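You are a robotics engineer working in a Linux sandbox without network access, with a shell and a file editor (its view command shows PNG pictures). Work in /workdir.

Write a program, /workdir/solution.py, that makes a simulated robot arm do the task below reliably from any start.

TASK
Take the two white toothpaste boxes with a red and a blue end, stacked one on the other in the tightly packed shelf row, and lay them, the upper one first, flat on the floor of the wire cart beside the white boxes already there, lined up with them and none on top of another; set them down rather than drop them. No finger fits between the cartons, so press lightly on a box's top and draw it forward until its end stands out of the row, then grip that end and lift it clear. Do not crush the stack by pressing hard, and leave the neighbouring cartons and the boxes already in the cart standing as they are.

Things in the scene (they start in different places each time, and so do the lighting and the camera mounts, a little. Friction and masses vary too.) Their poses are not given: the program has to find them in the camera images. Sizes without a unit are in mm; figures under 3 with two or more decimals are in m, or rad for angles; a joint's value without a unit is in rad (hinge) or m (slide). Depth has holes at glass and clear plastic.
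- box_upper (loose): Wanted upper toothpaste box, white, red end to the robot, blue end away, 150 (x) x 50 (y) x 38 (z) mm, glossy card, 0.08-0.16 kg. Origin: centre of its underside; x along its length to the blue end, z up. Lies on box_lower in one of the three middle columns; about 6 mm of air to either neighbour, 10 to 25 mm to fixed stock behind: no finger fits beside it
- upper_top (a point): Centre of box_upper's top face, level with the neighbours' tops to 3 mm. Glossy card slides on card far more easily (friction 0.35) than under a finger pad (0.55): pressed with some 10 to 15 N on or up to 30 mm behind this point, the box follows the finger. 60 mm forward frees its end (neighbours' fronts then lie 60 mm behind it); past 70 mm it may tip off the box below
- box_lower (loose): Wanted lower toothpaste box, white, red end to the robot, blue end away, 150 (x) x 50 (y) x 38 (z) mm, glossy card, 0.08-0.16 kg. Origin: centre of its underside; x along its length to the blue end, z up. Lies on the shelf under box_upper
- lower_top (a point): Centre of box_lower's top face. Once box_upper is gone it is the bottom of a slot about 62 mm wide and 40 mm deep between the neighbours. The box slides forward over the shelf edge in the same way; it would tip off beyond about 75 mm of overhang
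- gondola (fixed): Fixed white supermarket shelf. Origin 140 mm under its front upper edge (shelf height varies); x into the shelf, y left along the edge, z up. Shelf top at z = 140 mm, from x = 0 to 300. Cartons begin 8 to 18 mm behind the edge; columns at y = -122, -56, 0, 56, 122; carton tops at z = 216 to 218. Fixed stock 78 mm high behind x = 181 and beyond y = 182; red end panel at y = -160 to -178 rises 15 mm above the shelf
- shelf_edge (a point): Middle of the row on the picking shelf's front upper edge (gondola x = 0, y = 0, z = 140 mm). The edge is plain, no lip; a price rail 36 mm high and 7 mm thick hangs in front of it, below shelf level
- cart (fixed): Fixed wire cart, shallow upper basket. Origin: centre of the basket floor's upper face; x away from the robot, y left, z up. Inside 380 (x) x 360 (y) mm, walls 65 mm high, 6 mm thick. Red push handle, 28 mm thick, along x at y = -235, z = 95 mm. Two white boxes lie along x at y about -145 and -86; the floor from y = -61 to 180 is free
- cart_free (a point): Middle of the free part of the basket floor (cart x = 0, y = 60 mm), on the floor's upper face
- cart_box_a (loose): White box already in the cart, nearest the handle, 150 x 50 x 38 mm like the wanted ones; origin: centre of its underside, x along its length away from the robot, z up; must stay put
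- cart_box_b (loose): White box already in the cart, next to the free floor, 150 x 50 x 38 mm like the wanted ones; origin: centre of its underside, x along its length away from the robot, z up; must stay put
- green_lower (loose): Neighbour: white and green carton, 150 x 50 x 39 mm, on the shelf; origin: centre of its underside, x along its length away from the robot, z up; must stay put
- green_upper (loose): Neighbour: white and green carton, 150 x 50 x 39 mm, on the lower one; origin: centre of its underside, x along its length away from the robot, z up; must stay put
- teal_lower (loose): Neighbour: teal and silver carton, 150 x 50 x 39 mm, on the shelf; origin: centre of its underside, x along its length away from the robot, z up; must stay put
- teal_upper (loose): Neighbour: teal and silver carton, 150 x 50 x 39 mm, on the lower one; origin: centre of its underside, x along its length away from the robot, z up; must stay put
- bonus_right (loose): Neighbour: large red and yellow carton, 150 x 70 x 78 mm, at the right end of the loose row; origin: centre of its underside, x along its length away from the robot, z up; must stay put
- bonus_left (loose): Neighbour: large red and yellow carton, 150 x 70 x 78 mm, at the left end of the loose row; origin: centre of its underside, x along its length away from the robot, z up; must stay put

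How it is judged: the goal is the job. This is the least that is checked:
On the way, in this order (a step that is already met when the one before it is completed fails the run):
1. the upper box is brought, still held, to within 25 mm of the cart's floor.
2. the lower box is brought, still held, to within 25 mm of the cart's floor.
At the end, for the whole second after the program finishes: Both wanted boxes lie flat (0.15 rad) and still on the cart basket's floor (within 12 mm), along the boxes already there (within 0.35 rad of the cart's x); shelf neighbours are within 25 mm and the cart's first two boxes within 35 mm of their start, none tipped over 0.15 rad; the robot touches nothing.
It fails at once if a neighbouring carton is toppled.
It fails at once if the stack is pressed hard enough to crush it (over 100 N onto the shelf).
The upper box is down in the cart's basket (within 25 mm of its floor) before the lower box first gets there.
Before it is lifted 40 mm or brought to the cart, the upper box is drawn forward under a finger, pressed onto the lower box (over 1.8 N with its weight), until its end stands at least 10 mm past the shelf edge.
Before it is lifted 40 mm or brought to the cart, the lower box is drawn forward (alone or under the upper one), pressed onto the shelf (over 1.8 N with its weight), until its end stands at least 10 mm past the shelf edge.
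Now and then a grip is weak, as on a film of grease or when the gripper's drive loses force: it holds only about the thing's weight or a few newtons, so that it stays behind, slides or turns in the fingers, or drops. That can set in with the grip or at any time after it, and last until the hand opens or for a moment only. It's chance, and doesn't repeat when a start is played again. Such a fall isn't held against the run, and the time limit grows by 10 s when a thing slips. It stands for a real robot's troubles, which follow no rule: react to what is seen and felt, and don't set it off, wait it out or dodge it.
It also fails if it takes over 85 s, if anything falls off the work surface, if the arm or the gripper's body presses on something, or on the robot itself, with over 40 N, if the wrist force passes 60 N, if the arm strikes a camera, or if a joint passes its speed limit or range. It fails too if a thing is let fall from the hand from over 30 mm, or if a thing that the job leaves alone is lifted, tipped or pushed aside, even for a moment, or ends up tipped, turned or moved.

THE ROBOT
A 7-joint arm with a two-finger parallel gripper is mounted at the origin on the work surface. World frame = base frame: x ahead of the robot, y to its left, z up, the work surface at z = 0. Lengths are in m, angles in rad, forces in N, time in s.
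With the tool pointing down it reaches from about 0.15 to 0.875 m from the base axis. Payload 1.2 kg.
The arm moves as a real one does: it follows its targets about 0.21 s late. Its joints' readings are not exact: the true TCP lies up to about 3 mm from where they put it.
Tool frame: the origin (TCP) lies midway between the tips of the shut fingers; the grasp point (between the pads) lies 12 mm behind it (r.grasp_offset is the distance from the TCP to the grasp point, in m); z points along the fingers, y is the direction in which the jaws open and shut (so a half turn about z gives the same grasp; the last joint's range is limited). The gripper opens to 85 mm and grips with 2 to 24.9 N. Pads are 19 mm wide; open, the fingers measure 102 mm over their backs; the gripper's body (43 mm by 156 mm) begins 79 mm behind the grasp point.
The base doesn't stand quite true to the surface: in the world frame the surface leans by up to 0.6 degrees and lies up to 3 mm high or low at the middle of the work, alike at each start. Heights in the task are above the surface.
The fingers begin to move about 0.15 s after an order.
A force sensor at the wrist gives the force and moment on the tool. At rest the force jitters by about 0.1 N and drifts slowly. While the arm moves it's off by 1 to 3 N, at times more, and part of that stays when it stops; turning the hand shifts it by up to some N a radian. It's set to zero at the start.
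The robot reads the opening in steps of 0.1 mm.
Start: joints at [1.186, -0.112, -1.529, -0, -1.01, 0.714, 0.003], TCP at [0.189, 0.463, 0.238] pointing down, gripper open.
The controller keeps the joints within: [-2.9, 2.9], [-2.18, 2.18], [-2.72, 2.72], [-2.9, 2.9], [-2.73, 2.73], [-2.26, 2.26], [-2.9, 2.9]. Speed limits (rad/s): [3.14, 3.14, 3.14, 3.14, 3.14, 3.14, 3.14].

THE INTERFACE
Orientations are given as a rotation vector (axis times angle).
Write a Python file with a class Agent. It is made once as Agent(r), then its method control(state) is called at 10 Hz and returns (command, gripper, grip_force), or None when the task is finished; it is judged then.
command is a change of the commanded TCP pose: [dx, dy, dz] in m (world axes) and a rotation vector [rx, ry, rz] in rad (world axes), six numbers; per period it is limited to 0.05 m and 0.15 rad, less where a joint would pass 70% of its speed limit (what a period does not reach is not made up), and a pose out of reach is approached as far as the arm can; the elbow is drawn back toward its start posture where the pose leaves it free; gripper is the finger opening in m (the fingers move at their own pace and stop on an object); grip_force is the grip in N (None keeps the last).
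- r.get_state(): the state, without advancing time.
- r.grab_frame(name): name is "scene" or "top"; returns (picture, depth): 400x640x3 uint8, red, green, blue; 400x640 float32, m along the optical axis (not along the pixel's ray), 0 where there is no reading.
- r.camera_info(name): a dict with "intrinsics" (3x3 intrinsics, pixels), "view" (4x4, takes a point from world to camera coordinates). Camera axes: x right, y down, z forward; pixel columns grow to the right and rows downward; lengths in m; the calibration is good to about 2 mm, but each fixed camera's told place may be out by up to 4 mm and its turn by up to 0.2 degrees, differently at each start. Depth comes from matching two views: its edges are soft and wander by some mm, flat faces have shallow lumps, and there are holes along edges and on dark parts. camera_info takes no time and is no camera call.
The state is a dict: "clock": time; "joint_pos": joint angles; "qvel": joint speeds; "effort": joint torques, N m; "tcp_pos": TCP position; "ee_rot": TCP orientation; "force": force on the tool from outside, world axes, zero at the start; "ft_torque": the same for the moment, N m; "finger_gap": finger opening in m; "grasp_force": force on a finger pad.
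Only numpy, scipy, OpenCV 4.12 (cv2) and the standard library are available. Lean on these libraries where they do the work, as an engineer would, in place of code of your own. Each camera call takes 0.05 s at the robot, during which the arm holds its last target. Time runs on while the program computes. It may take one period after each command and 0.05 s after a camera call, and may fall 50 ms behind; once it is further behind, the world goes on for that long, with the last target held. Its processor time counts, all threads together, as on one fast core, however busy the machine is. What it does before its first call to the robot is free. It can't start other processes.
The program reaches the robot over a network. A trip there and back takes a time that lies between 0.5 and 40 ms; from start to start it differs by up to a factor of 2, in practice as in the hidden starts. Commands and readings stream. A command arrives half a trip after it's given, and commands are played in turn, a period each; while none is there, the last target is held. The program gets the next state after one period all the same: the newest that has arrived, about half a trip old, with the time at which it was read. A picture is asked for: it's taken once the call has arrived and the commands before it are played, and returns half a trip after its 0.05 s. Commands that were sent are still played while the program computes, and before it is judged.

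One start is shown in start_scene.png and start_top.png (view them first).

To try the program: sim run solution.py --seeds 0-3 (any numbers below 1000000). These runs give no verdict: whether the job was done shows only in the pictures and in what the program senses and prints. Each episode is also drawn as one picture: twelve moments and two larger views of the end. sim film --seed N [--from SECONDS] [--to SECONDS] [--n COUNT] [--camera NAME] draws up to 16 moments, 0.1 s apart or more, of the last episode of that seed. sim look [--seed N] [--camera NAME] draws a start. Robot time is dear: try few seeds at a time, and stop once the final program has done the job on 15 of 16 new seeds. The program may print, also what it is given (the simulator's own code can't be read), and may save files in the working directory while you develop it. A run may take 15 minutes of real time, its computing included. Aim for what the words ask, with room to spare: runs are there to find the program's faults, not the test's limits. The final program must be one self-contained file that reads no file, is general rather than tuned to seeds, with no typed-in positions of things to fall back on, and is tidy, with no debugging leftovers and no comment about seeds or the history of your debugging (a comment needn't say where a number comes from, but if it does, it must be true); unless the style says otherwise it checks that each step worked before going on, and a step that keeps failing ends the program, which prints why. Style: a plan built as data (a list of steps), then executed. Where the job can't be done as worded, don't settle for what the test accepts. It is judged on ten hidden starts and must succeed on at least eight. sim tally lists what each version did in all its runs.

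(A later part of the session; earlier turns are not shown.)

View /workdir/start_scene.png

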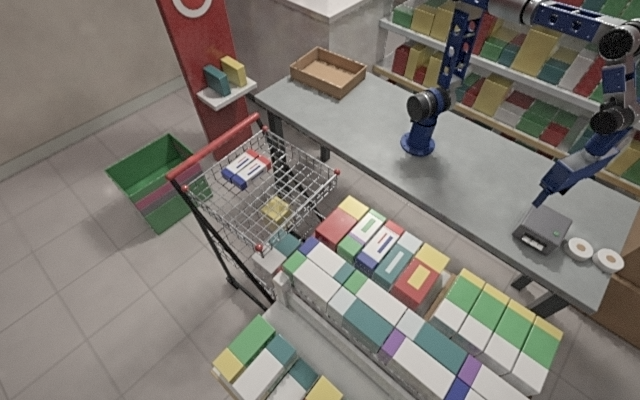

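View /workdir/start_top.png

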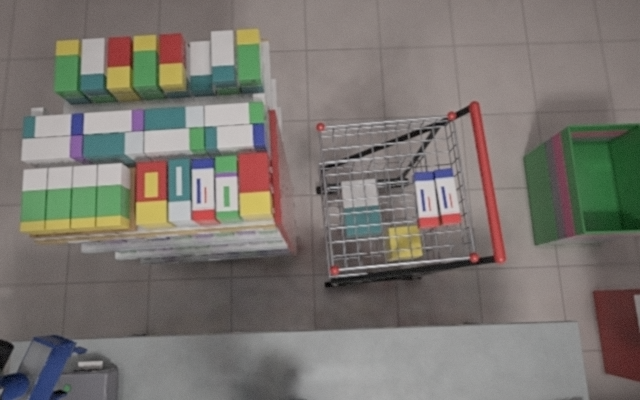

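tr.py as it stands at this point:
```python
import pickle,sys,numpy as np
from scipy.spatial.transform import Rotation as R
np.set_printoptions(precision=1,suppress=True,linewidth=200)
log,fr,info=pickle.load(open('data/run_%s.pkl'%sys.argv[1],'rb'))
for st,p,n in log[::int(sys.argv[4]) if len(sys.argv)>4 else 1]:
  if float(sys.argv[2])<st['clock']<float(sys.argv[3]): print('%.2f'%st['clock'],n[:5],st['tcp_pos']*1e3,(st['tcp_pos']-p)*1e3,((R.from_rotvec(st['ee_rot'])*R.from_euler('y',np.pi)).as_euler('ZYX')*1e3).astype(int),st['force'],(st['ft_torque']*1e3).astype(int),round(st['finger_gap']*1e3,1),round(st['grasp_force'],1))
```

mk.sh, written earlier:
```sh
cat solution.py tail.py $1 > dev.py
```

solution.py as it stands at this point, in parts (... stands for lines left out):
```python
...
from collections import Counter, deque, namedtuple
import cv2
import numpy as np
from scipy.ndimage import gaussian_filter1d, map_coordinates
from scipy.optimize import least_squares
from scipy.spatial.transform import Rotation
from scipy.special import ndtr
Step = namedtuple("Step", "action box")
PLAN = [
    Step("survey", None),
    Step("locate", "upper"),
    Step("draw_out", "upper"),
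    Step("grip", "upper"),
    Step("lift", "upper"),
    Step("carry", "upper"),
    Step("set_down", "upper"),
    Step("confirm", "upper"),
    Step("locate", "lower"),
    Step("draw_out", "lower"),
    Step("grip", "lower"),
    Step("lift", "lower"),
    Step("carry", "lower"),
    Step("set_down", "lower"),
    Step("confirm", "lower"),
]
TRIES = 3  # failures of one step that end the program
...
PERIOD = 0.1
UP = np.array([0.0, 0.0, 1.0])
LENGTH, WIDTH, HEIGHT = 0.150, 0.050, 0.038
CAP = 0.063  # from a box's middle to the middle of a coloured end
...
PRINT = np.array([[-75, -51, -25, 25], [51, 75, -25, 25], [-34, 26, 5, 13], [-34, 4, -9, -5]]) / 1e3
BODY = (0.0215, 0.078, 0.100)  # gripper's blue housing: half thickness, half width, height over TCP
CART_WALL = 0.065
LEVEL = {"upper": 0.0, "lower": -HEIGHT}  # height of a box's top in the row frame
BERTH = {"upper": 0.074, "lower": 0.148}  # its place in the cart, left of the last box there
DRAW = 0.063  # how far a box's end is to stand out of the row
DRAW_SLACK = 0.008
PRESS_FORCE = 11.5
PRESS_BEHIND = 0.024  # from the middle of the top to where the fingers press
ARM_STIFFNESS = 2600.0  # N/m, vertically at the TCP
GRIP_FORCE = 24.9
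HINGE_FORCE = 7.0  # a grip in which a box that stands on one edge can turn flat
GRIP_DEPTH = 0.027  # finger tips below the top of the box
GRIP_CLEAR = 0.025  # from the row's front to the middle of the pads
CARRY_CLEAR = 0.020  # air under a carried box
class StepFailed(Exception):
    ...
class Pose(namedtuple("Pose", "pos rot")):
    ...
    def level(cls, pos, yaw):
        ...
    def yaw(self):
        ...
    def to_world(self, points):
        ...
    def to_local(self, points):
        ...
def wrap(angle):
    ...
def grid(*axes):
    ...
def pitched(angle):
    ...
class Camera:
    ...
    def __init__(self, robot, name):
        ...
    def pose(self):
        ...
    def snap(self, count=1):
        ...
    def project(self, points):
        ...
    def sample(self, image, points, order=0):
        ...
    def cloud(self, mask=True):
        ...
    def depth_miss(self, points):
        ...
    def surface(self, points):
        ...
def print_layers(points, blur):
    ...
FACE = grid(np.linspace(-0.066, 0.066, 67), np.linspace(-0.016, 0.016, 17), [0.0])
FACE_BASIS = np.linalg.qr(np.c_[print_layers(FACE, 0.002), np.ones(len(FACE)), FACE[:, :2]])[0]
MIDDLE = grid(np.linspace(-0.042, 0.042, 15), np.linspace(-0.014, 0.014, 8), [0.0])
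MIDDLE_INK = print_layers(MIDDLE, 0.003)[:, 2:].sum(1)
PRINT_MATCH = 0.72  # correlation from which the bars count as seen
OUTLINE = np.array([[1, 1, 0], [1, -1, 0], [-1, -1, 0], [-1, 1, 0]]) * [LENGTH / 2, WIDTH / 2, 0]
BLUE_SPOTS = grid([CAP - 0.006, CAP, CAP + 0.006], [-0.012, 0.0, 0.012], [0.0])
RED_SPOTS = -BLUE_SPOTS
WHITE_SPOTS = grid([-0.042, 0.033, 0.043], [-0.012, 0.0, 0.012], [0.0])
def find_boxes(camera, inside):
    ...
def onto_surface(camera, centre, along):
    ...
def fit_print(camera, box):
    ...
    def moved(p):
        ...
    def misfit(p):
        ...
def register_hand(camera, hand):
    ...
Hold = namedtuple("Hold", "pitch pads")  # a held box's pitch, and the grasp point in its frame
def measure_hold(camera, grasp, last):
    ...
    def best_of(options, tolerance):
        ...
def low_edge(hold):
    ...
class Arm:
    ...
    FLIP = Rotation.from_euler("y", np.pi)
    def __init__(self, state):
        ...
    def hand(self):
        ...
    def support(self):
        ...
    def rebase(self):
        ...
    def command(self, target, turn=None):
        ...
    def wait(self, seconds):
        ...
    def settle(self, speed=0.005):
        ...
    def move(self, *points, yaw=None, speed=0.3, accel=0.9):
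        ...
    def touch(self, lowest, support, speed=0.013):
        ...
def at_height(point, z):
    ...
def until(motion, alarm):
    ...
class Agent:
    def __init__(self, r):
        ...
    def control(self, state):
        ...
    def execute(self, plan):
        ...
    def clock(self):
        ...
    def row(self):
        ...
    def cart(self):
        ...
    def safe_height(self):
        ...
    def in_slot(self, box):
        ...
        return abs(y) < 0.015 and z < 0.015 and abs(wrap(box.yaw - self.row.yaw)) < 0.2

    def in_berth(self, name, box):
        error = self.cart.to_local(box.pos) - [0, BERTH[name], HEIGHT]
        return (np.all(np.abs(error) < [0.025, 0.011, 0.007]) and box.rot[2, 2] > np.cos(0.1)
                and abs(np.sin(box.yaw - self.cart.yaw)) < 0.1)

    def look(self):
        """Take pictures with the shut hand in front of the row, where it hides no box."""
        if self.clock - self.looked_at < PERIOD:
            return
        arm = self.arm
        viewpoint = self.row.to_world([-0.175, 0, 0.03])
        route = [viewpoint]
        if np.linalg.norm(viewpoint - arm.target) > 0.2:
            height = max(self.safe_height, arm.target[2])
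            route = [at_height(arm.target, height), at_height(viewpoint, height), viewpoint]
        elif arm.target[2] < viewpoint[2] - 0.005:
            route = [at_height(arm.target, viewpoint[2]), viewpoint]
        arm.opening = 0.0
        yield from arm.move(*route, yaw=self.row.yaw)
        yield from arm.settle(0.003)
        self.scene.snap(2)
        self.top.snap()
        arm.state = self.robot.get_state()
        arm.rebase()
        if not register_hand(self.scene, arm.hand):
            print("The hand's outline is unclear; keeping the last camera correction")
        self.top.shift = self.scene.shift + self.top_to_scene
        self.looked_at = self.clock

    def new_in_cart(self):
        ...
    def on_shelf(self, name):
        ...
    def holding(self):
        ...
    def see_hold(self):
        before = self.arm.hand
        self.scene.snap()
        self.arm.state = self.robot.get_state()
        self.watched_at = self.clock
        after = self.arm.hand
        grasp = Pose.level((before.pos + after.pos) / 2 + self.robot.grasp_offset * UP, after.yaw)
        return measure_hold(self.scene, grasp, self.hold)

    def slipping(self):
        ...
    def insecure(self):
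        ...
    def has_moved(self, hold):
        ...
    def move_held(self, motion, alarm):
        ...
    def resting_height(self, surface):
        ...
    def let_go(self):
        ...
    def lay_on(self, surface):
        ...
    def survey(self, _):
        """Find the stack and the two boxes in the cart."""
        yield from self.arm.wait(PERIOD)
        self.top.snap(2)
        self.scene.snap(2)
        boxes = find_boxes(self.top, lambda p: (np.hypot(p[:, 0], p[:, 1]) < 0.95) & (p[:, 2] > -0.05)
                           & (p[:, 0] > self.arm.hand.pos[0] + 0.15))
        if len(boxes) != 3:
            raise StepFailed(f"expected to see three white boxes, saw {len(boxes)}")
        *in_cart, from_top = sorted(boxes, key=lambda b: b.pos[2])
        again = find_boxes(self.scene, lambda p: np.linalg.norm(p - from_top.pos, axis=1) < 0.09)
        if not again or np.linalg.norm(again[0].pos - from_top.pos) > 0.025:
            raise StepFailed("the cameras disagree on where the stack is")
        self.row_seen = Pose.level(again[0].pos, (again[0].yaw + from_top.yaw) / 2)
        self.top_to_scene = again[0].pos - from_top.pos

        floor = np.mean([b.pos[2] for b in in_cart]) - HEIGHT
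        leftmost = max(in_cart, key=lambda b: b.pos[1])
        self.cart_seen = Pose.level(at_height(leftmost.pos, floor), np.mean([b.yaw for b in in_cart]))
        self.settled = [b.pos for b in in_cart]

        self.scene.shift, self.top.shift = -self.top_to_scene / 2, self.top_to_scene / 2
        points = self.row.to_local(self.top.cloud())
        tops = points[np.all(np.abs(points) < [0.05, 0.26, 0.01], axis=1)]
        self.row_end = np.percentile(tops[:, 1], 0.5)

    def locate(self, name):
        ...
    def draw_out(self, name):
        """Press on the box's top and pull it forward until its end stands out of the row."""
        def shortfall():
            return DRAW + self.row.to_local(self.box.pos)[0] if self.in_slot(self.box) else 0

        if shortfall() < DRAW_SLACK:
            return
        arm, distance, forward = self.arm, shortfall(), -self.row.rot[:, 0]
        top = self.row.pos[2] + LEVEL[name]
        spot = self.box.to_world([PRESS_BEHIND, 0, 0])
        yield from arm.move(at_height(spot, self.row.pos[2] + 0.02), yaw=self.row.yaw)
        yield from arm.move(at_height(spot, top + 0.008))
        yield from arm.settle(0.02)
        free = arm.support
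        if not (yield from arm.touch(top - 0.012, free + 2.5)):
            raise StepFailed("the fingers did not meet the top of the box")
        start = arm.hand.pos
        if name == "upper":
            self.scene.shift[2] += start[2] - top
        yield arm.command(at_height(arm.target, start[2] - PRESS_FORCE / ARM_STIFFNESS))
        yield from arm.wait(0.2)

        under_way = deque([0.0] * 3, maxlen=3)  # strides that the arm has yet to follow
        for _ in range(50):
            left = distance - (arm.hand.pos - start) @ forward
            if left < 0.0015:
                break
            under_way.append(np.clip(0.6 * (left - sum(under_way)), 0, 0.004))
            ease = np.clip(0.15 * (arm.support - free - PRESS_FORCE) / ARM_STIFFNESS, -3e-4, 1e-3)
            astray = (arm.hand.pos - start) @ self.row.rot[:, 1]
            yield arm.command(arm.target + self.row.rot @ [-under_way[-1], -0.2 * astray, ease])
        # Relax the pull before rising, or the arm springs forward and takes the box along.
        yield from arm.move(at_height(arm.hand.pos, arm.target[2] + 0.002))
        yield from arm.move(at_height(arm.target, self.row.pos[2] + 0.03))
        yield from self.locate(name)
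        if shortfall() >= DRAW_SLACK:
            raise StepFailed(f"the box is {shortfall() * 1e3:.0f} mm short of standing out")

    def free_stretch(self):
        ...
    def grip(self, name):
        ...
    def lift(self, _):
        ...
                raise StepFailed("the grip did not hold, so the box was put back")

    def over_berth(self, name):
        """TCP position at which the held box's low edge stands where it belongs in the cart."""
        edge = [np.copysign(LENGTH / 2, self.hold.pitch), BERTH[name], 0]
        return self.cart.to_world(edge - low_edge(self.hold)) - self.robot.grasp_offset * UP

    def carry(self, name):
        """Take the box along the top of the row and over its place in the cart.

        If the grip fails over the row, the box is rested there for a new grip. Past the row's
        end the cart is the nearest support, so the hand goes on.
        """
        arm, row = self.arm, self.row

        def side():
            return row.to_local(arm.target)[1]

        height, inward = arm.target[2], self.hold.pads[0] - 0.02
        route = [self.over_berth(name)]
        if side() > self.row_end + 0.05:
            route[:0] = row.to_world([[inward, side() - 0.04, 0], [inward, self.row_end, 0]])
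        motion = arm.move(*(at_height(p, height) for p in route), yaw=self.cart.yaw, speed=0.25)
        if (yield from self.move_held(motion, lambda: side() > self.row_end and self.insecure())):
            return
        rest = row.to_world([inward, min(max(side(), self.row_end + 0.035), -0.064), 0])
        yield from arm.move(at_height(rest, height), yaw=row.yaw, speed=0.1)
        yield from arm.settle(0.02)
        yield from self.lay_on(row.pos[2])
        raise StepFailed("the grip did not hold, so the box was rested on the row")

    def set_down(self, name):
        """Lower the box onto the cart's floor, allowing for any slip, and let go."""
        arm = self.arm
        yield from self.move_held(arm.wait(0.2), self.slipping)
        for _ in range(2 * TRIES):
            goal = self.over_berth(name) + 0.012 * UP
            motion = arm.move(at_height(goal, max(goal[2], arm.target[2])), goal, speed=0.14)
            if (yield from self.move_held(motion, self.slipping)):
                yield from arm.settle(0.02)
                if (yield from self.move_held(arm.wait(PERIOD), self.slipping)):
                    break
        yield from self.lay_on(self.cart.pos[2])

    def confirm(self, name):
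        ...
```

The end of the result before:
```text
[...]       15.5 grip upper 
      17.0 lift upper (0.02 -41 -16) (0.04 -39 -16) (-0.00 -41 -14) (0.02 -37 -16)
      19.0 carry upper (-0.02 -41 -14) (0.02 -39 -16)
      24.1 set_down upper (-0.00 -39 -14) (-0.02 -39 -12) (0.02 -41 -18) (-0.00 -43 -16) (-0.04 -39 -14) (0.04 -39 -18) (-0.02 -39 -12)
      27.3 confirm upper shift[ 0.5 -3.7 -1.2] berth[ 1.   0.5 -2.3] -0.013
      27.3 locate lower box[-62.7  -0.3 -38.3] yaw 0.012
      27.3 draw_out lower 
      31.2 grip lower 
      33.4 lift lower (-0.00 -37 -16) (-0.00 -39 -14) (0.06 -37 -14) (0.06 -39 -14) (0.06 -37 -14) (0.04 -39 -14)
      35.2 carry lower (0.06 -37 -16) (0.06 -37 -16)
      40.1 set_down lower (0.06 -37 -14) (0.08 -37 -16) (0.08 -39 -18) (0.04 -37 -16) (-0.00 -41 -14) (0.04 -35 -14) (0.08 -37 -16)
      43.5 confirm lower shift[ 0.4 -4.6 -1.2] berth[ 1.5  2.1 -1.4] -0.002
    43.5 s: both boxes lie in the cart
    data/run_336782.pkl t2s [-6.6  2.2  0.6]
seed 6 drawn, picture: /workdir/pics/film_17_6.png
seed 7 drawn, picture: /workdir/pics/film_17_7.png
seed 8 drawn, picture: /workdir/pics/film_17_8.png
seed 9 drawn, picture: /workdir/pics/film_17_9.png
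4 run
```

```bash
cd /workdir; python3 tr.py 898089 15.2 17.5; python3 tr.py 898089 32 35.3;  python3 - <<'E'
import pickle,numpy as np
np.set_printoptions(precision=2,suppress=True,linewidth=200)
log,_,_=pickle.load(open('data/run_336782.pkl','rb'))
for st,p,n in log:
    if abs(st['qvel']).max()>.7:print(st['clock'],n,st['qvel'],st['tcp_pos'],st['force'])
E
python3 tr.py 336782 14.4 20
```

View /workdir/pics/film_17_9.png

```text
15.22 grip  [492.1 261.  173.4] [-0.  -0.   1.3] [29  0  0] [-1.   2.7 -0.3] [-14   6  30] 72.0 0.0
15.32 grip  [492.2 261.  172.7] [ 0.  -0.   0.6] [29  0  0] [-0.9  2.6 -0. ] [-9  5 26] 72.0 0.0
15.42 grip  [492.2 261.  172.4] [0.1 0.  0.3] [29  0  0] [-0.7  2.6  0. ] [-19   0  27] 72.0 0.0
15.52 grip  [492.2 261.  172.3] [0.1 0.  0.2] [29  0  0] [-1.   2.5  0.1] [-7  8 26] 71.8 0.0
15.62 grip  [492.2 261.  172.2] [0.1 0.  0.1] [29  0  0] [-0.9  2.4  0.2] [-10  10  24] 63.0 0.0
15.72 grip  [492.2 261.  172.2] [ 0.  -0.   0.1] [29  0  0] [-0.8  2.6  0. ] [-14   6  27] 56.7 0.0
15.82 grip  [492.1 260.9 172.1] [ 0.  -0.1  0. ] [30  0  0] [-1.   2.   0.2] [-50  12  26] 53.3 0.0
15.92 grip  [492.2 260.9 172.1] [ 0.  -0.1  0. ] [29  0  0] [-0.9  2.3  0.2] [-21   9  17] 50.2 1.5
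16.02 grip  [492.2 260.9 172.1] [ 0.  -0.1  0. ] [29  0  0] [-0.7  2.5  0. ] [-40   8  17] 50.0 24.8
16.12 lift  [492.2 260.8 172.2] [ 0.1 -0.2 -1.9] [31  0  0] [-1.2  2.2 -0.8] [-73  -9  18] 49.8 18.7
16.22 lift  [492.2 260.9 172.2] [ 0.  -0.1 -1.9] [35  0  0] [-1.   2.3 -0. ] [-48  26  27] 50.0 3.0
16.32 lift  [492.2 260.9 172.2] [ 0.  -0.1 -1.9] [35  0  0] [-1.   2.4  0.1] [-36  23  25] 50.0 2.9
16.42 lift  [492.1 260.9 172.2] [ 0.  -0.1 -1.9] [35  0  0] [-0.8  2.5 -0.3] [-24 -16  40] 50.0 2.9
16.52 lift  [492.1 260.9 172.2] [ 0.  -0.1 -0.9] [33  0  0] [-1.1  2.6  0.1] [-15  -2  37] 50.0 2.9
16.72 lift  [492.2 260.9 172.1] [ 0.  -0.1  0. ] [31  0  0] [-0.9  2.8  0.1] [ 16 -23  48] 50.0 2.9
16.82 lift  [492.  260.8 172.1] [-0.2 -0.2  0. ] [30  0  0] [-0.8  2.6  0.2] [  5 -30  40] 50.0 2.9
16.92 lift  [492.  260.8 172.1] [-0.2 -0.2  0. ] [30  0  0] [-0.8  2.6  0.1] [ -7 -35  34] 50.0 2.9
17.02 lift  [492.  260.8 172.1] [-0.2 -0.2 -0. ] [30  0  0] [-0.7  2.5  0.2] [-16 -41  36] 50.0 2.9
17.12 lift  [491.9 260.8 172.1] [-0.2 -0.2  0. ] [30  0  0] [-0.8  2.8  0.1] [-21 -32  38] 50.0 2.9
17.22 lift  [491.9 260.8 172.1] [-0.2 -0.2  0. ] [30  0  0] [-0.6  2.5  0.1] [-29 -44  45] 50.0 2.9
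17.32 lift  [491.9 260.8 172.1] [-0.2 -0.2  0. ] [29  0  0] [-0.7  2.5 -0.1] [13 -6 22] 50.1 0.1
17.42 lift  [491.1 260.4 172.1] [-1.1 -0.6 -0. ] [29  3 -1] [-0.3  2.4  0.6] [-14  -1  30] 58.6 0.0
32.02 set_d [ 552.8 -323.9   48.5] [0.  0.  4.4] [-35   0   0] [-0.6  2.5 -1.4] [-1 47 27] 49.8 24.9
32.12 set_d [ 552.8 -323.9   47.2] [0.  0.  4.4] [-35   0   0] [-1.   2.2 -1.3] [-5 52 19] 49.8 24.9
32.23 set_d [ 552.8 -323.9   45.9] [0.  0.  4.4] [-35   0   0] [-0.9  2.2 -0.7] [-10  50  21] 49.8 24.9
32.33 set_d [ 552.8 -323.9   44.6] [0.  0.  4.4] [-35   0   0] [-0.4  2.1 -1.3] [-2 48 26] 49.8 24.9
32.42 set_d [ 552.9 -323.9   43.4] [0.1 0.  4.5] [-35   0   0] [-1.6  2.3 -0.4] [-15  -9  21] 49.8 24.9
32.52 set_d [ 553.9 -324.6   42.8] [ 1.2 -0.6  5.2] [-31  -3  -1] [-1.6  2.9 -0. ] [-25 -48  22] 49.8 24.9
32.62 set_d [ 555.  -325.1   42. ] [ 2.3 -1.2  4.4] [-30  -6  -3] [-1.3  2.7  1.7] [ -21 -187   35] 49.8 24.9
32.73 set_d [ 554.5 -324.9   40.5] [ 1.7 -0.9  2.9] [-35  -4  -2] [-0.5  1.5  0.9] [ -48 -135   21] 50.0 7.0
32.83 set_d [ 553.4 -324.2   38.4] [ 0.6 -0.3  0.8] [-40  -1   0] [-0.7  1.9 -0.2] [ -65 -116   17] 50.0 7.0
32.92 set_d [ 553.1 -324.1   37.8] [ 0.3 -0.2  1.5] [-38   0   0] [-0.8  2.2  0.2] [-94 -86  -8] 50.0 7.0
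33.02 set_d [ 553.  -324.1   37.6] [ 0.2 -0.2  2.6] [-37   0   0] [-1.   2.   0.3] [-106  -78   -9] 50.0 7.0
33.12 set_d [ 552.9 -324.1   37.4] [ 0.2 -0.1  3.7] [-36   0   0] [-1.2  2.1  0.4] [-107  -53  -13] 50.0 7.0
33.23 set_d [ 552.7 -323.9   36.5] [-0.1  0.   4.1] [-36   0   0] [-0.8  2.4 -0.2] [-75 -50   0] 50.0 7.0
33.33 set_d [ 552.5 -323.8   35.3] [-0.2  0.2  4.2] [-35   0   0] [-1.6  2.8  0.3] [-49 -40  11] 50.0 7.0
33.42 set_d [ 552.6 -323.8   34. ] [-0.2  0.2  4.3] [-35   0   0] [-1.2  2.8  0.4] [-38 -35  22] 50.0 7.0
33.52 set_d [ 552.6 -323.8   32.8] [-0.1  0.1  4.3] [-35   0   0] [-1.   2.6  0.3] [-33 -28  17] 50.0 7.0
33.62 set_d [ 552.7 -323.9   31.5] [-0.1  0.1  4.4] [-35   0   0] [-0.9  2.5  0.5] [-28 -41  25] 50.0 7.0
33.73 set_d [ 552.7 -323.9   30.3] [-0.   0.1  4.4] [-35   0   0] [-1.4  2.   0.3] [-30 -36  23] 50.0 7.0
33.83 set_d [ 552.8 -323.9   29. ] [-0.   0.   4.4] [-35   0   0] [-0.9  2.5  0. ] [-34 -42  25] 50.0 7.0
33.92 set_d [ 552.8 -323.9   27.7] [0.  0.  4.4] [-35   0   0] [-1.   2.4  0.2] [-38 -42  24] 50.0 7.0
34.02 set_d [ 552.8 -323.9   26.4] [-0.   0.   4.4] [-35   0   0] [-1.3  2.2  0.6] [-27 -40  27] 50.0 7.0
34.12 set_d [ 552.8 -323.9   25.1] [0.  0.  4.4] [-35   0   0] [-0.8  2.2  0.3] [-24 -31  25] 50.0 7.0
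34.23 set_d [ 552.8 -323.9   24.4] [0.1 0.  0. ] [-35   0   0] [-1.5  2.5  2.7] [-82  10  20] 50.0 7.0
34.33 set_d [ 552.8 -323.9   24.3] [ 0.1  0.  -0. ] [-35   0   0] [-1.8  2.9  5.3] [-48  70  24] 50.0 7.0
34.42 set_d [ 552.8 -323.9   24.3] [ 0.1  0.  -0. ] [-35   0   0] [-2.1  3.1  6. ] [-16 137  30] 49.8 24.9
34.52 set_d [ 552.8 -324.    24.3] [ 0.1 -0.  -0.1] [-35   0   0] [-2.1  3.   3.1] [ 46 124  20] 50.0 2.2
34.62 set_d [ 553.3 -324.2   23.1] [ 0.5 -0.2 -1.3] [-34  -1   0] [-1.2  2.7 -0.2] [-9 13 23] 58.4 0.0
34.73 set_d [ 552.6 -323.8   23.1] [-0.2  0.2 -4.8] [-34   0   0] [-1.2  2.7  0.1] [-5 15 21] 61.5 0.0
34.83 set_d [ 552.2 -323.6   23. ] [ -0.6   0.4 -13.5] [-34   1   1] [-1.1  2.6  0. ] [-1 12 31] 61.9 0.0
34.92 set_d [ 552.  -323.4   23. ] [ -0.8   0.5 -24.9] [-34   2   1] [-0.9  2.4 -0.5] [-7  3 21] 62.0 0.0
35.02 set_d [ 550.2 -322.3   23.4] [ -2.6   1.6 -35.8] [-34   7   4] [-0.6  2.4 -0.9] [-6 22 29] 62.0 0.0
35.12 set_d [ 548.6 -321.4   29.8] [ -4.2   2.5 -38.1] [-35  12   6] [-1.2  2.7 -2.4] [ 8 23 34] 62.0 0.0
35.23 set_d [ 552.  -323.4   41.3] [ -0.8   0.5 -30. ] [-35   2   1] [-1.   3.1  0.4] [-24  -7  20] 62.0 0.0
1.4083 locate upper [-0.71 -0.22 -0.17 -0.   -0.09 -0.05  0.08] [0.26 0.38 0.28] [-0.43  0.49  0.09]
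1.5083 locate upper [-0.78 -0.17 -0.13 -0.01 -0.07 -0.04  0.06] [0.28 0.36 0.28] [ 2.12  0.63 -1.16]
1.6083 locate upper [-0.83 -0.11 -0.08 -0.   -0.04 -0.02  0.04] [0.31 0.33 0.28] [-0.05 -2.54  0.58]
1.7083 locate upper [-0.84 -0.03 -0.03 -0.   -0.01 -0.01  0.03] [0.33 0.3  0.28] [ 0.12 -2.13  1.63]
1.8083 locate upper [-0.84  0.01  0.01 -0.01  0.   -0.03  0.03] [0.36 0.27 0.28] [-0.48 -3.56  1.54]
1.9083 locate upper [-0.83  0.1   0.04 -0.    0.04  0.03  0.04] [0.38 0.24 0.28] [-0.55 -1.83  0.1 ]
2.0083 locate upper [-0.72  0.16  0.12  0.01  0.07  0.03  0.06] [0.4  0.21 0.28] [ 0.88 -3.72  0.23]
17.8583 carry upper [-0.41  0.   -0.   -0.04  0.02 -0.01 -0.86] [0.58 0.08 0.24] [-0.84  1.83 -2.89]
25.525 confirm upper [ 0.72 -0.49 -0.45  0.   -0.19 -0.11  0.75] [ 0.53 -0.12  0.28] [-1.08 -0.88 -1.17]
25.625 confirm upper [ 0.77 -0.41 -0.37 -0.   -0.16 -0.12  0.81] [ 0.52 -0.08  0.28] [-0.65 -2.68  2.33]
25.725 confirm upper [ 0.8  -0.33 -0.29  0.   -0.13 -0.09  0.81] [ 0.51 -0.04  0.28] [ 0.79 -1.47 -1.45]
25.825 confirm upper [ 0.81 -0.24 -0.21  0.02 -0.09 -0.05  0.78] [0.5  0.   0.28] [-2.02  0.27 -1.85]
25.925 confirm upper [ 0.73 -0.16 -0.14 -0.   -0.06 -0.04  0.75] [0.49 0.04 0.28] [-0.66 -0.43 -0.34]
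34.3917 carry lower [-0.47 -0.02 -0.01 -0.03 -0.01 -0.03 -0.75] [0.58 0.05 0.24] [-0.48  0.87 -0.85]
41.3583 confirm lower [ 0.73 -0.43 -0.37  0.01 -0.17 -0.1   0.75] [ 0.53 -0.08  0.27] [-0.95 -0.63 -1.69]
41.4583 confirm lower [ 0.76 -0.36 -0.31 -0.   -0.14 -0.05  0.8 ] [ 0.51 -0.04  0.27] [-2.08  1.08  0.11]
41.5583 confirm lower [ 0.78 -0.28 -0.24  0.   -0.11 -0.08  0.82] [ 0.5  -0.    0.27] [ 1.1  -0.24  1.34]
41.6583 confirm lower [ 0.74 -0.19 -0.17 -0.   -0.08 -0.05  0.72] [0.49 0.04 0.27] [-1.06  1.49 -0.71]
41.7583 confirm lower [ 0.68 -0.13 -0.1   0.   -0.05 -0.03  0.71] [0.48 0.07 0.27] [-0.98 -1.96  0.02]
14.47 grip  [532.4 141.6 187. ] [-0.4  0.9  2.7] [65  0  0] [-1.2 -1.3 -0.5] [  1   0 -37] 72.0 0.0
14.57 grip  [532.4 141.6 185.5] [-0.3  0.9  1.1] [65  0  0] [-0.8 -1.1 -0.3] [ -5   2 -27] 72.0 0.0
14.68 grip  [532.5 141.6 184.9] [-0.2  0.9  0.5] [65  0  0] [-1.1 -1.1 -0.1] [  0   0 -33] 72.0 0.0
14.78 grip  [532.5 141.6 184.7] [-0.2  0.9  0.3] [65  0  0] [-0.9 -1.   0. ] [  0   0 -30] 72.0 0.0
14.88 grip  [532.5 141.6 184.6] [-0.2  0.9  0.2] [65  0  0] [-1.3 -1.1  0.2] [  0  -4 -26] 71.0 0.0
14.97 grip  [532.5 141.6 184.5] [-0.2  0.9  0.1] [65  0  0] [-1.  -1.2 -0. ] [ -2   0 -39] 61.0 0.0
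15.07 grip  [532.5 141.6 184.4] [-0.2  0.9  0.1] [65  0  0] [-1.3 -0.9 -0.3] [-38   7 -43] 55.7 0.1
15.18 grip  [532.4 141.5 184.4] [-0.3  0.8  0. ] [65  0  0] [-0.9 -1.4  0. ] [-51   6 -36] 52.4 0.1
15.28 grip  [532.5 141.5 184.4] [-0.3  0.8  0.1] [65  0  0] [-1.  -1.1 -0.6] [-33  10 -29] 50.0 24.7
15.38 grip  [532.5 141.5 184.4] [-0.3  0.8  0. ] [65  0  0] [-1.1 -1.2 -0. ] [-51   5 -26] 50.0 24.7
15.47 lift  [532.5 141.5 184.4] [-0.3  0.8 -1.9] [65  0  0] [-1.  -1.1 -0.3] [-37   9 -22] 50.0 24.7
15.57 lift  [532.5 141.5 184.4] [-0.3  0.8 -7.3] [65  0  0] [-1.  -1.2 -0.2] [-44   5 -27] 50.0 24.7
15.75 lift  [532.5 141.5 184.4] [ -0.3   0.8 -15. ] [65  0  0] [-0.9 -1.2 -0.4] [-36 -22 -25] 50.0 24.7
15.85 lift  [532.4 141.5 184.5] [ -0.4   0.8 -24. ] [65  0  0] [-0.7 -1.1 -1. ] [  4 -38 -29] 50.0 24.7
15.95 lift  [529.1 140.7 187.9] [ -3.6  -0.1 -30.3] [65 11 -2] [-2.1 -1.3 -1.4] [-39 145 -25] 50.0 24.7
16.13 lift  [531.7 141.4 200.9] [ -1.1   0.7 -26.4] [65  5 -1] [-0.8 -0.3 -1.7] [ -5  45 -24] 50.0 24.7
16.23 lift  [531.8 141.4 207.4] [ -0.9   0.7 -27.7] [65  4 -1] [-0.6 -1.4 -2.5] [-11  53 -34] 50.0 24.7
16.33 lift  [532.2 141.5 215.8] [ -0.6   0.8 -24.6] [65  2  0] [-0.6 -1.2 -1.4] [  2  35 -29] 50.0 24.7
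16.52 lift  [532.9 141.7 230.3] [  0.1   1.  -12.1] [65 -1  0] [-1.  -0.8 -1.1] [  3  36 -26] 50.0 24.7
16.62 lift  [532.4 141.5 234.6] [-0.4  0.8 -7.8] [65  0  0] [-1.  -0.5 -1.6] [ -6  54 -30] 50.0 24.7
16.72 lift  [532.5 141.6 238.4] [-0.2  0.9 -4. ] [65  0  0] [-0.8 -0.6 -1.3] [-11  52 -26] 50.0 24.7
16.89 lift  [532.4 141.6 241.5] [-0.3  0.8 -0.9] [65  0  0] [-1.  -1.3 -1.3] [ -8  48 -24] 50.0 24.7
16.99 carry [532.4 141.6 241.9] [-3.4  3.4 -0.4] [65  0  0] [-1.2 -1.4 -1.5] [  0  50 -25] 50.0 24.7
17.09 carry [532.4 141.5 242.1] [-11.9  10.7  -0.2] [65  0  0] [-1.1 -1.4 -1.5] [ -3  47 -33] 50.0 24.7
17.27 carry [533.5 140.5 244.1] [-24.2  21.1   1.7] [66 -1  0] [-1.6 -1.1 -1.3] [ -9  67 -25] 50.0 24.7
17.38 carry [536.6 139.3 244.3] [-38.7  34.9   1.9] [70 -2  0] [-1.4 -1.  -1.5] [ -3  75 -26] 50.0 24.7
17.48 carry [543.9 134.5 243.9] [-34.1  57.1   1.5] [79 -1  1] [-1.4 -0.2 -0.6] [ 26  84 -23] 50.0 24.7
17.66 carry [567.8 112.7 242.6] [-12.2  66.5   0.2] [70 -6  0] [-0.1 -1.7 -1.5] [ 16 -49 -33] 50.0 24.7
17.76 carry [573.1  98.  242.1] [-5.5 85.9 -0.3] [65 -1  0] [-0.5 -1.6 -0.6] [ 23  32 -38] 50.0 24.7
17.86 carry [575.4  81.4 242. ] [ -1.4 105.1  -0.4] [80  3  1] [-0.8  1.8 -2.9] [235  73 -18] 50.0 24.7
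17.96 carry [578.7  52.6 242. ] [  3.8 113.   -0.4] [79  3  0] [ 0.4 -0.3 -0.7] [ 17  42 -23] 50.0 24.7
18.06 carry [581.1  20.6 243.1] [  8.2 117.7   0.7] [87  0  0] [-0.3 -1.1 -2.5] [  5  16 -29] 50.0 24.7
18.16 carry [580.2 -14.1 243.5] [  9.2 118.7   1.1] [88  0  0] [-4.8 -0.8 -1.8] [ -4  61 -24] 50.0 24.7
18.26 carry [578.7 -50.2 243.6] [  9.4 116.7   1.2] [92 -1  0] [-1.6 -1.2  1.5] [ -1  25 -28] 50.0 24.7
18.36 carry [574.5 -86.8 242.6] [  6.9 111.3   0.2] [96  2  0] [-2.2 -0.8 -0.3] [ -4  75 -25] 50.0 24.7
18.46 carry [ 572.1 -124.3  242.3] [  5.9 101.4  -0. ] [98  2  0] [-1.3 -3.3 -0.5] [  0  41 -32] 50.0 24.7
18.56 carry [ 569.3 -160.5  242.4] [ 4.3 88.3  0. ] [91  3 -3] [-2.8 -1.7 -0.5] [-59  67 -62] 50.0 24.7
18.66 carry [ 567.7 -190.2  242.4] [ 3.6 76.2  0. ] [97  2  0] [-2.1 -2.8 -0.7] [-55  65 -24] 50.0 24.7
18.76 carry [ 565.7 -218.5  242.3] [ 2.2 59.1 -0. ] [100   2   0] [-1.9 -2.9 -2.1] [-44  53 -30] 50.0 24.7
18.86 carry [ 564.  -242.   242.2] [ 0.7 39.5 -0.1] [101   2   0] [-1.6  1.  -0.7] [-40  44 -31] 50.0 24.7
18.96 set_d [ 562.6 -260.6  242.1] [-0.7 21.  -0.2] [104   2   0] [-0.7 -0.5 -0.4] [-54  64 -27] 50.0 24.7
19.06 set_d [ 561.8 -273.   242.1] [-1.5  8.5 -0.3] [107   2  -1] [-0.2 -2.5 -0.8] [-56  51 -33] 50.0 24.7
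19.23 set_d [ 562.6 -279.   242.3] [-0.7  2.6  2.5] [114   0   0] [-1.4 -1.4 -1.2] [ -5  50 -20] 50.0 24.7
19.33 set_d [ 563.  -279.6  242.4] [-0.3  1.9 10.1] [115   0   0] [-0.8 -0.9 -1.1] [ -8  47 -24] 50.0 24.7
19.43 set_d [ 563.2 -279.7  242.2] [-0.1  1.8 21.4] [116   0   0] [-1.1 -0.9 -1.4] [  0  68 -22] 50.0 24.7
19.62 set_d [ 565.2 -280.7  238.6] [ 1.9  0.9 32.6] [117  -5  -2] [-2.3 -1.4 -1.8] [-13  36 -32] 50.0 24.7
19.72 set_d [ 564.5 -280.6  232.5] [ 1.2  1.  43.9] [117  -3  -1] [-0.9 -0.9 -0.8] [ -6  43 -26] 50.0 24.7
19.82 set_d [ 564.1 -280.7  222.1] [ 0.8  0.9 52.7] [116  -2  -1] [-0.5  0.1 -0.4] [ -2  55 -28] 50.0 24.7
```

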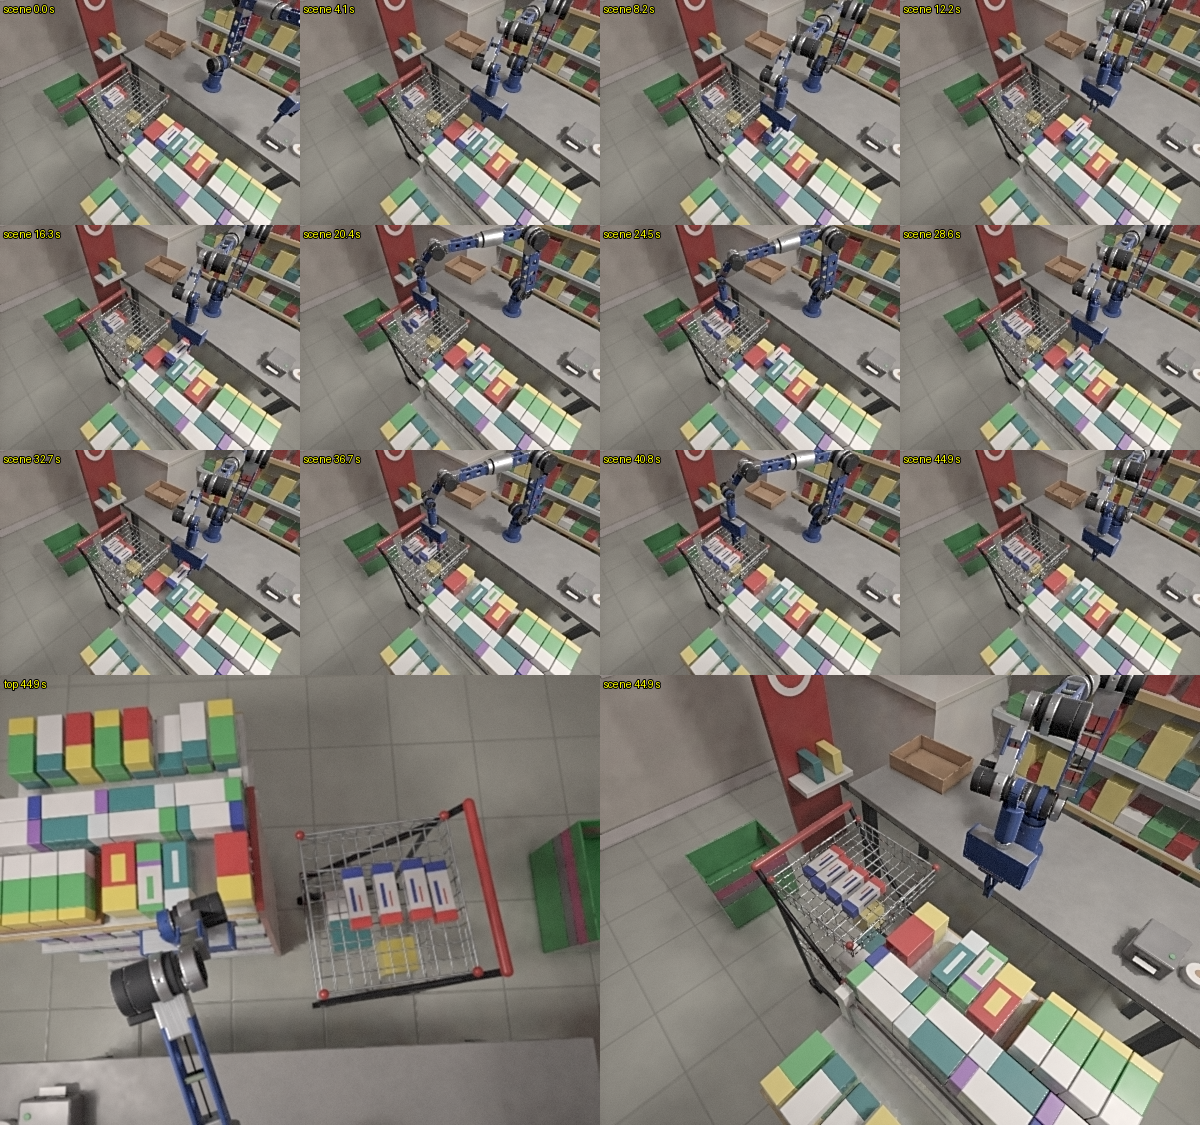

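```bash
cd /workdir; cat > ed.py <<'E'
s=open('solution.py').read()
def rep(a,b):
    global s
    assert s.count(a)==1,a
    s=s.replace(a,b)
def between(a,b,new):
    global s
    i=s.index(a);j=s.index(b,i);s=s[:i]+new+s[j:]
def save(): open('solution.py','w').write(s)
E
python3 - <<'E'
from ed import *
between("    def carry(","    def set_down",'''    def carry(self, name):
        """Take the box along the top of the row and on over its place in the cart.

        If the grip fails over the row, the box is rested there for a new grip. Past the row's
        end the cart is the nearest support, so the hand goes on without halting for pictures.
        """
        arm, row = self.arm, self.row
        height, inward, last = arm.target[2], self.hold.pads[0] - 0.02, self.row_end + 0.03
        side = row.to_local(arm.target)[1]
        if side > last + 0.04:
            route = row.to_world([[inward, side - 0.04, 0], [inward, last, 0]])
            motion = arm.move(*(at_height(p, height) for p in route), yaw=row.yaw, speed=0.12)
            if not (yield from self.move_held(motion, self.insecure)):
                beside_slot = min(row.to_local(arm.target)[1], -WIDTH - 0.014)
                rest = at_height(row.to_world([inward, beside_slot, 0]), height)
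                yield from arm.move(rest, speed=0.1)
                yield from arm.settle(0.02)
                yield from self.lay_on(row.pos[2])
                raise StepFailed("the grip did not hold, so the box was rested on the row")
        yield from arm.move(at_height(self.over_berth(name), height), yaw=self.cart.yaw)

''')
rep('''        self.scene.snap(2)
        self.top.snap()
        arm.state = self.robot.get_state()
        arm.rebase()
        if not register_hand(self.scene, arm.hand):''','''        self.top.snap()
        hand = self.snap_scene(2)
        if np.linalg.norm(hand.pos - arm.target) > 0.003:
            arm.rebase()
        if not register_hand(self.scene, hand):''')
rep('''    def look(self):''','''    def snap_scene(self, count=1):
        """Take a picture with the scene camera; returns the hand's pose at that moment."""
        before = self.robot.get_state()["tcp_pos"]
        self.scene.snap(count)
        self.arm.state = self.robot.get_state()
        return Pose((before + self.arm.hand.pos) / 2, self.arm.hand.rot)

    def look(self):''')
between("        before = self.arm.hand\n        self.scene","        return measure_hold",'''        hand = self.snap_scene()
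        self.watched_at = self.clock
        grasp = Pose.level(hand.pos + self.robot.grasp_offset * UP, hand.yaw)
''')
rep('''        yield arm.command(at_height(arm.target, start[2] - PRESS_FORCE / ARM_STIFFNESS))''','''        arm.target = at_height(start, arm.target[2])  # no sideways lag is left after the descent
        yield arm.command(start - PRESS_FORCE / ARM_STIFFNESS * UP)''')
save()
E
cat > inj.py <<'E'

_B=Agent
class Agent(_B):
    active=None
    def control(s,st):
        if s.active=='weak': st=dict(st,grasp_force=24.9)
        return super().control(st)
    def inject(s,c):
        for f in FAULTS:
            if s.stepname==f[0] and f[1](s):
                s.active=f[2];s.ta=s.clock;FAULTS.remove(f);print('INJECT',f[2],s.clock);break
        if s.active and c[1]>.05: s.active=None
        if s.active=='weak': return c[0],c[1],2.0
        if s.active=='swingdrop': return c[0],(.054 if .3<s.clock-s.ta<.9 else 0),2.0
        if s.active=='drop': return c[0],(.054 if s.clock-s.ta<.5 else 0),2.0
        return c
past=lambda s:s.row.to_local(s.arm.hand.pos)[1]<s.row_end-.03
E
(cat inj.py; echo "FAULTS=[('carry upper',past,'weak'),('lift lower',lambda s:s.clock-s.t0>1.0,'weak')]")>f.py; rm data/run_*; sh mk.sh f.py; sim run dev.py --seeds 9 | uniq | cut -c1-330
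(cat inj.py; echo "FAULTS=[('carry upper',lambda s:s.clock-s.t0>.5,'weak'),('set_down lower',lambda s:s.clock-s.t0>.2,'swingdrop')]")>f.py; sh mk.sh f.py; sim run dev.py --seeds 10 | uniq | cut -c1-330
```

```text
seed 9: ran (33.42 s, 0.4 s of it while the program computed)
  peaks (forces smoothed over 0.04 s; joint_speed as a share of its limit): {'wrist_N': 12.81, 'joint_speed': 0.38}
  printed:
      0.1 survey None 
      3.3 locate upper shift[ 1.2 -4.4 -0.3] box[0.  0.  0.1] yaw 0.003
      11.8 locate upper shift[ 0.4 -4.6 -1.2] box[-61.9  -0.   -0.3] yaw 0.002
      15.4 grip upper 
      16.9 lift upper (-0.00 -42 -16) (0.02 -38 -14) (0.04 -40 -16) (-0.00 -38 -16)
    INJECT weak 18.6917
      19.6 carry upper (0.02 -38 -16) (0.02 -38 -16) (-0.00 -40 -14)
      26.0 set_down upper None (1.74 -42 -6) None None None None None None None
      29.3 confirm upper shift[ 0.5 -4.6 -1.2]
    29.3 s: confirm (upper) failed: the upper box does not lie flat in its place
      30.2 locate upper shift[ 0.5 -4.8 -1.2]
    30.2 s: locate (upper) failed: the upper box is not seen lying on the shelf or in the cart
      31.1 locate upper shift[ 0.5 -4.8 -1.2]
    31.1 s: locate (upper) failed: the upper box is not seen lying on the shelf or in the cart
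      32.0 locate upper shift[ 0.5 -4.8 -1.2]
    32.0 s: locate (upper) failed: the upper box is not seen lying on the shelf or in the cart
    Giving up after 3 tries: the upper box is not seen lying on the shelf or in the cart
    data/run_336782.pkl t2s [-6.6  2.2  0.6]
seed 9 drawn, picture: /workdir/pics/film_18_9.png
1 run
seed 10: ran (83.03 s, 0.7 s of it while the program computed)
  peaks (forces smoothed over 0.04 s; joint_speed as a share of its limit): {'wrist_N': 12.06, 'joint_speed': 0.39}
  printed:
      0.1 survey None 
      3.3 locate upper shift[ 0.4 -3.8  2.5] box[-0.3 -0.2 -0.2] yaw 0.004
      12.1 locate upper shift[ 1.9 -3.4  4.2] box[-62.6   0.7  -0.7] yaw -0.026
      15.8 grip upper 
      17.4 lift upper (-0.02 -39 -14) (-0.00 -37 -14) (0.02 -37 -16) (0.02 -37 -18)
    INJECT weak 17.975
      22.4 carry upper (-0.00 -39 -16) (-0.00 -39 -16) (0.16 -37 -14) (0.16 -39 -16)
    22.4 s: carry (upper) failed: the grip did not hold, so the box was rested on the row
      25.1 locate upper shift[ 1.8 -3.4  4.2] box[-18.7 -62.5  41.2] yaw -0.013
      25.1 draw_out upper 
      29.3 grip upper 
      30.3 lift upper (-0.00 -2 -16) (0.02 0 -16) (0.02 2 -16)
      32.9 carry upper (-0.02 0 -14) (0.02 0 -16)
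      38.0 set_down upper (-0.00 0 -16) (-0.02 2 -14) (0.06 2 -18) (-0.02 0 -14) (-0.06 -2 -14) (-0.08 -4 -12) (-0.04 0 -12)
      42.0 confirm upper shift[ 1.8 -3.5  4.2] berth[-0.4  0.7 -0.6] -0.002
      42.0 locate lower box[-63.2   1.  -38.2] yaw -0.023
      42.0 draw_out lower 
      46.0 grip lower 
      48.3 lift lower (0.02 -39 -16) (-0.00 -39 -14) (-0.00 -37 -14) (0.02 -39 -16) (-0.00 -37 -16) (-0.00 -39 -16)
      51.6 carry lower (-0.02 -37 -14) (0.02 -37 -16) (0.02 -41 -18) (-0.00 -37 -16)
    INJECT swingdrop 51.7667
      54.6 set_down lower (-0.00 -35 -16) (1.40 -37 -14) None None
    54.6 s: set_down (lower) failed: the box slipped out of the fingers
      58.3 locate lower shift[ 2.  -3.3  4.2] box[ -21.9 -403.1 -160.7] yaw -2.860
      58.3 draw_out lower 
      65.7 grip lower 
      67.6 lift lower (-0.02 0 -16) (-0.02 0 -14) (-0.12 2 -18) (-0.08 2 -18) (0.04 -4 -12)
      71.4 carry lower 
      74.9 set_down lower (0.06 -6 -18) (-0.04 -6 -14) (-0.00 -8 -18) (-0.04 -8 -12)
      78.8 confirm lower shift[ 1.6 -3.4  4.2]
    78.8 s: confirm (lower) failed: the lower box does not lie flat in its place
      79.7 locate lower shift[ 1.7 -3.4  4.2]
    79.7 s: locate (lower) failed: the lower box is not seen lying on the shelf or in the cart
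      80.7 locate lower shift[ 1.6 -3.4  4.2]
    80.7 s: locate (lower) failed: the lower box is not seen lying on the shelf or in the cart
      81.6 locate lower shift[ 1.7 -3.4  4.2]
    81.6 s: locate (lower) failed: the lower box is not seen lying on the shelf or in the cart
    Giving up after 3 tries: the lower box is not seen lying on the shelf or in the cart
    data/run_861255.pkl t2s [-1.1  3.4 -5.1]
seed 10 drawn, picture: /workdir/pics/film_19_10.png
1 run
```

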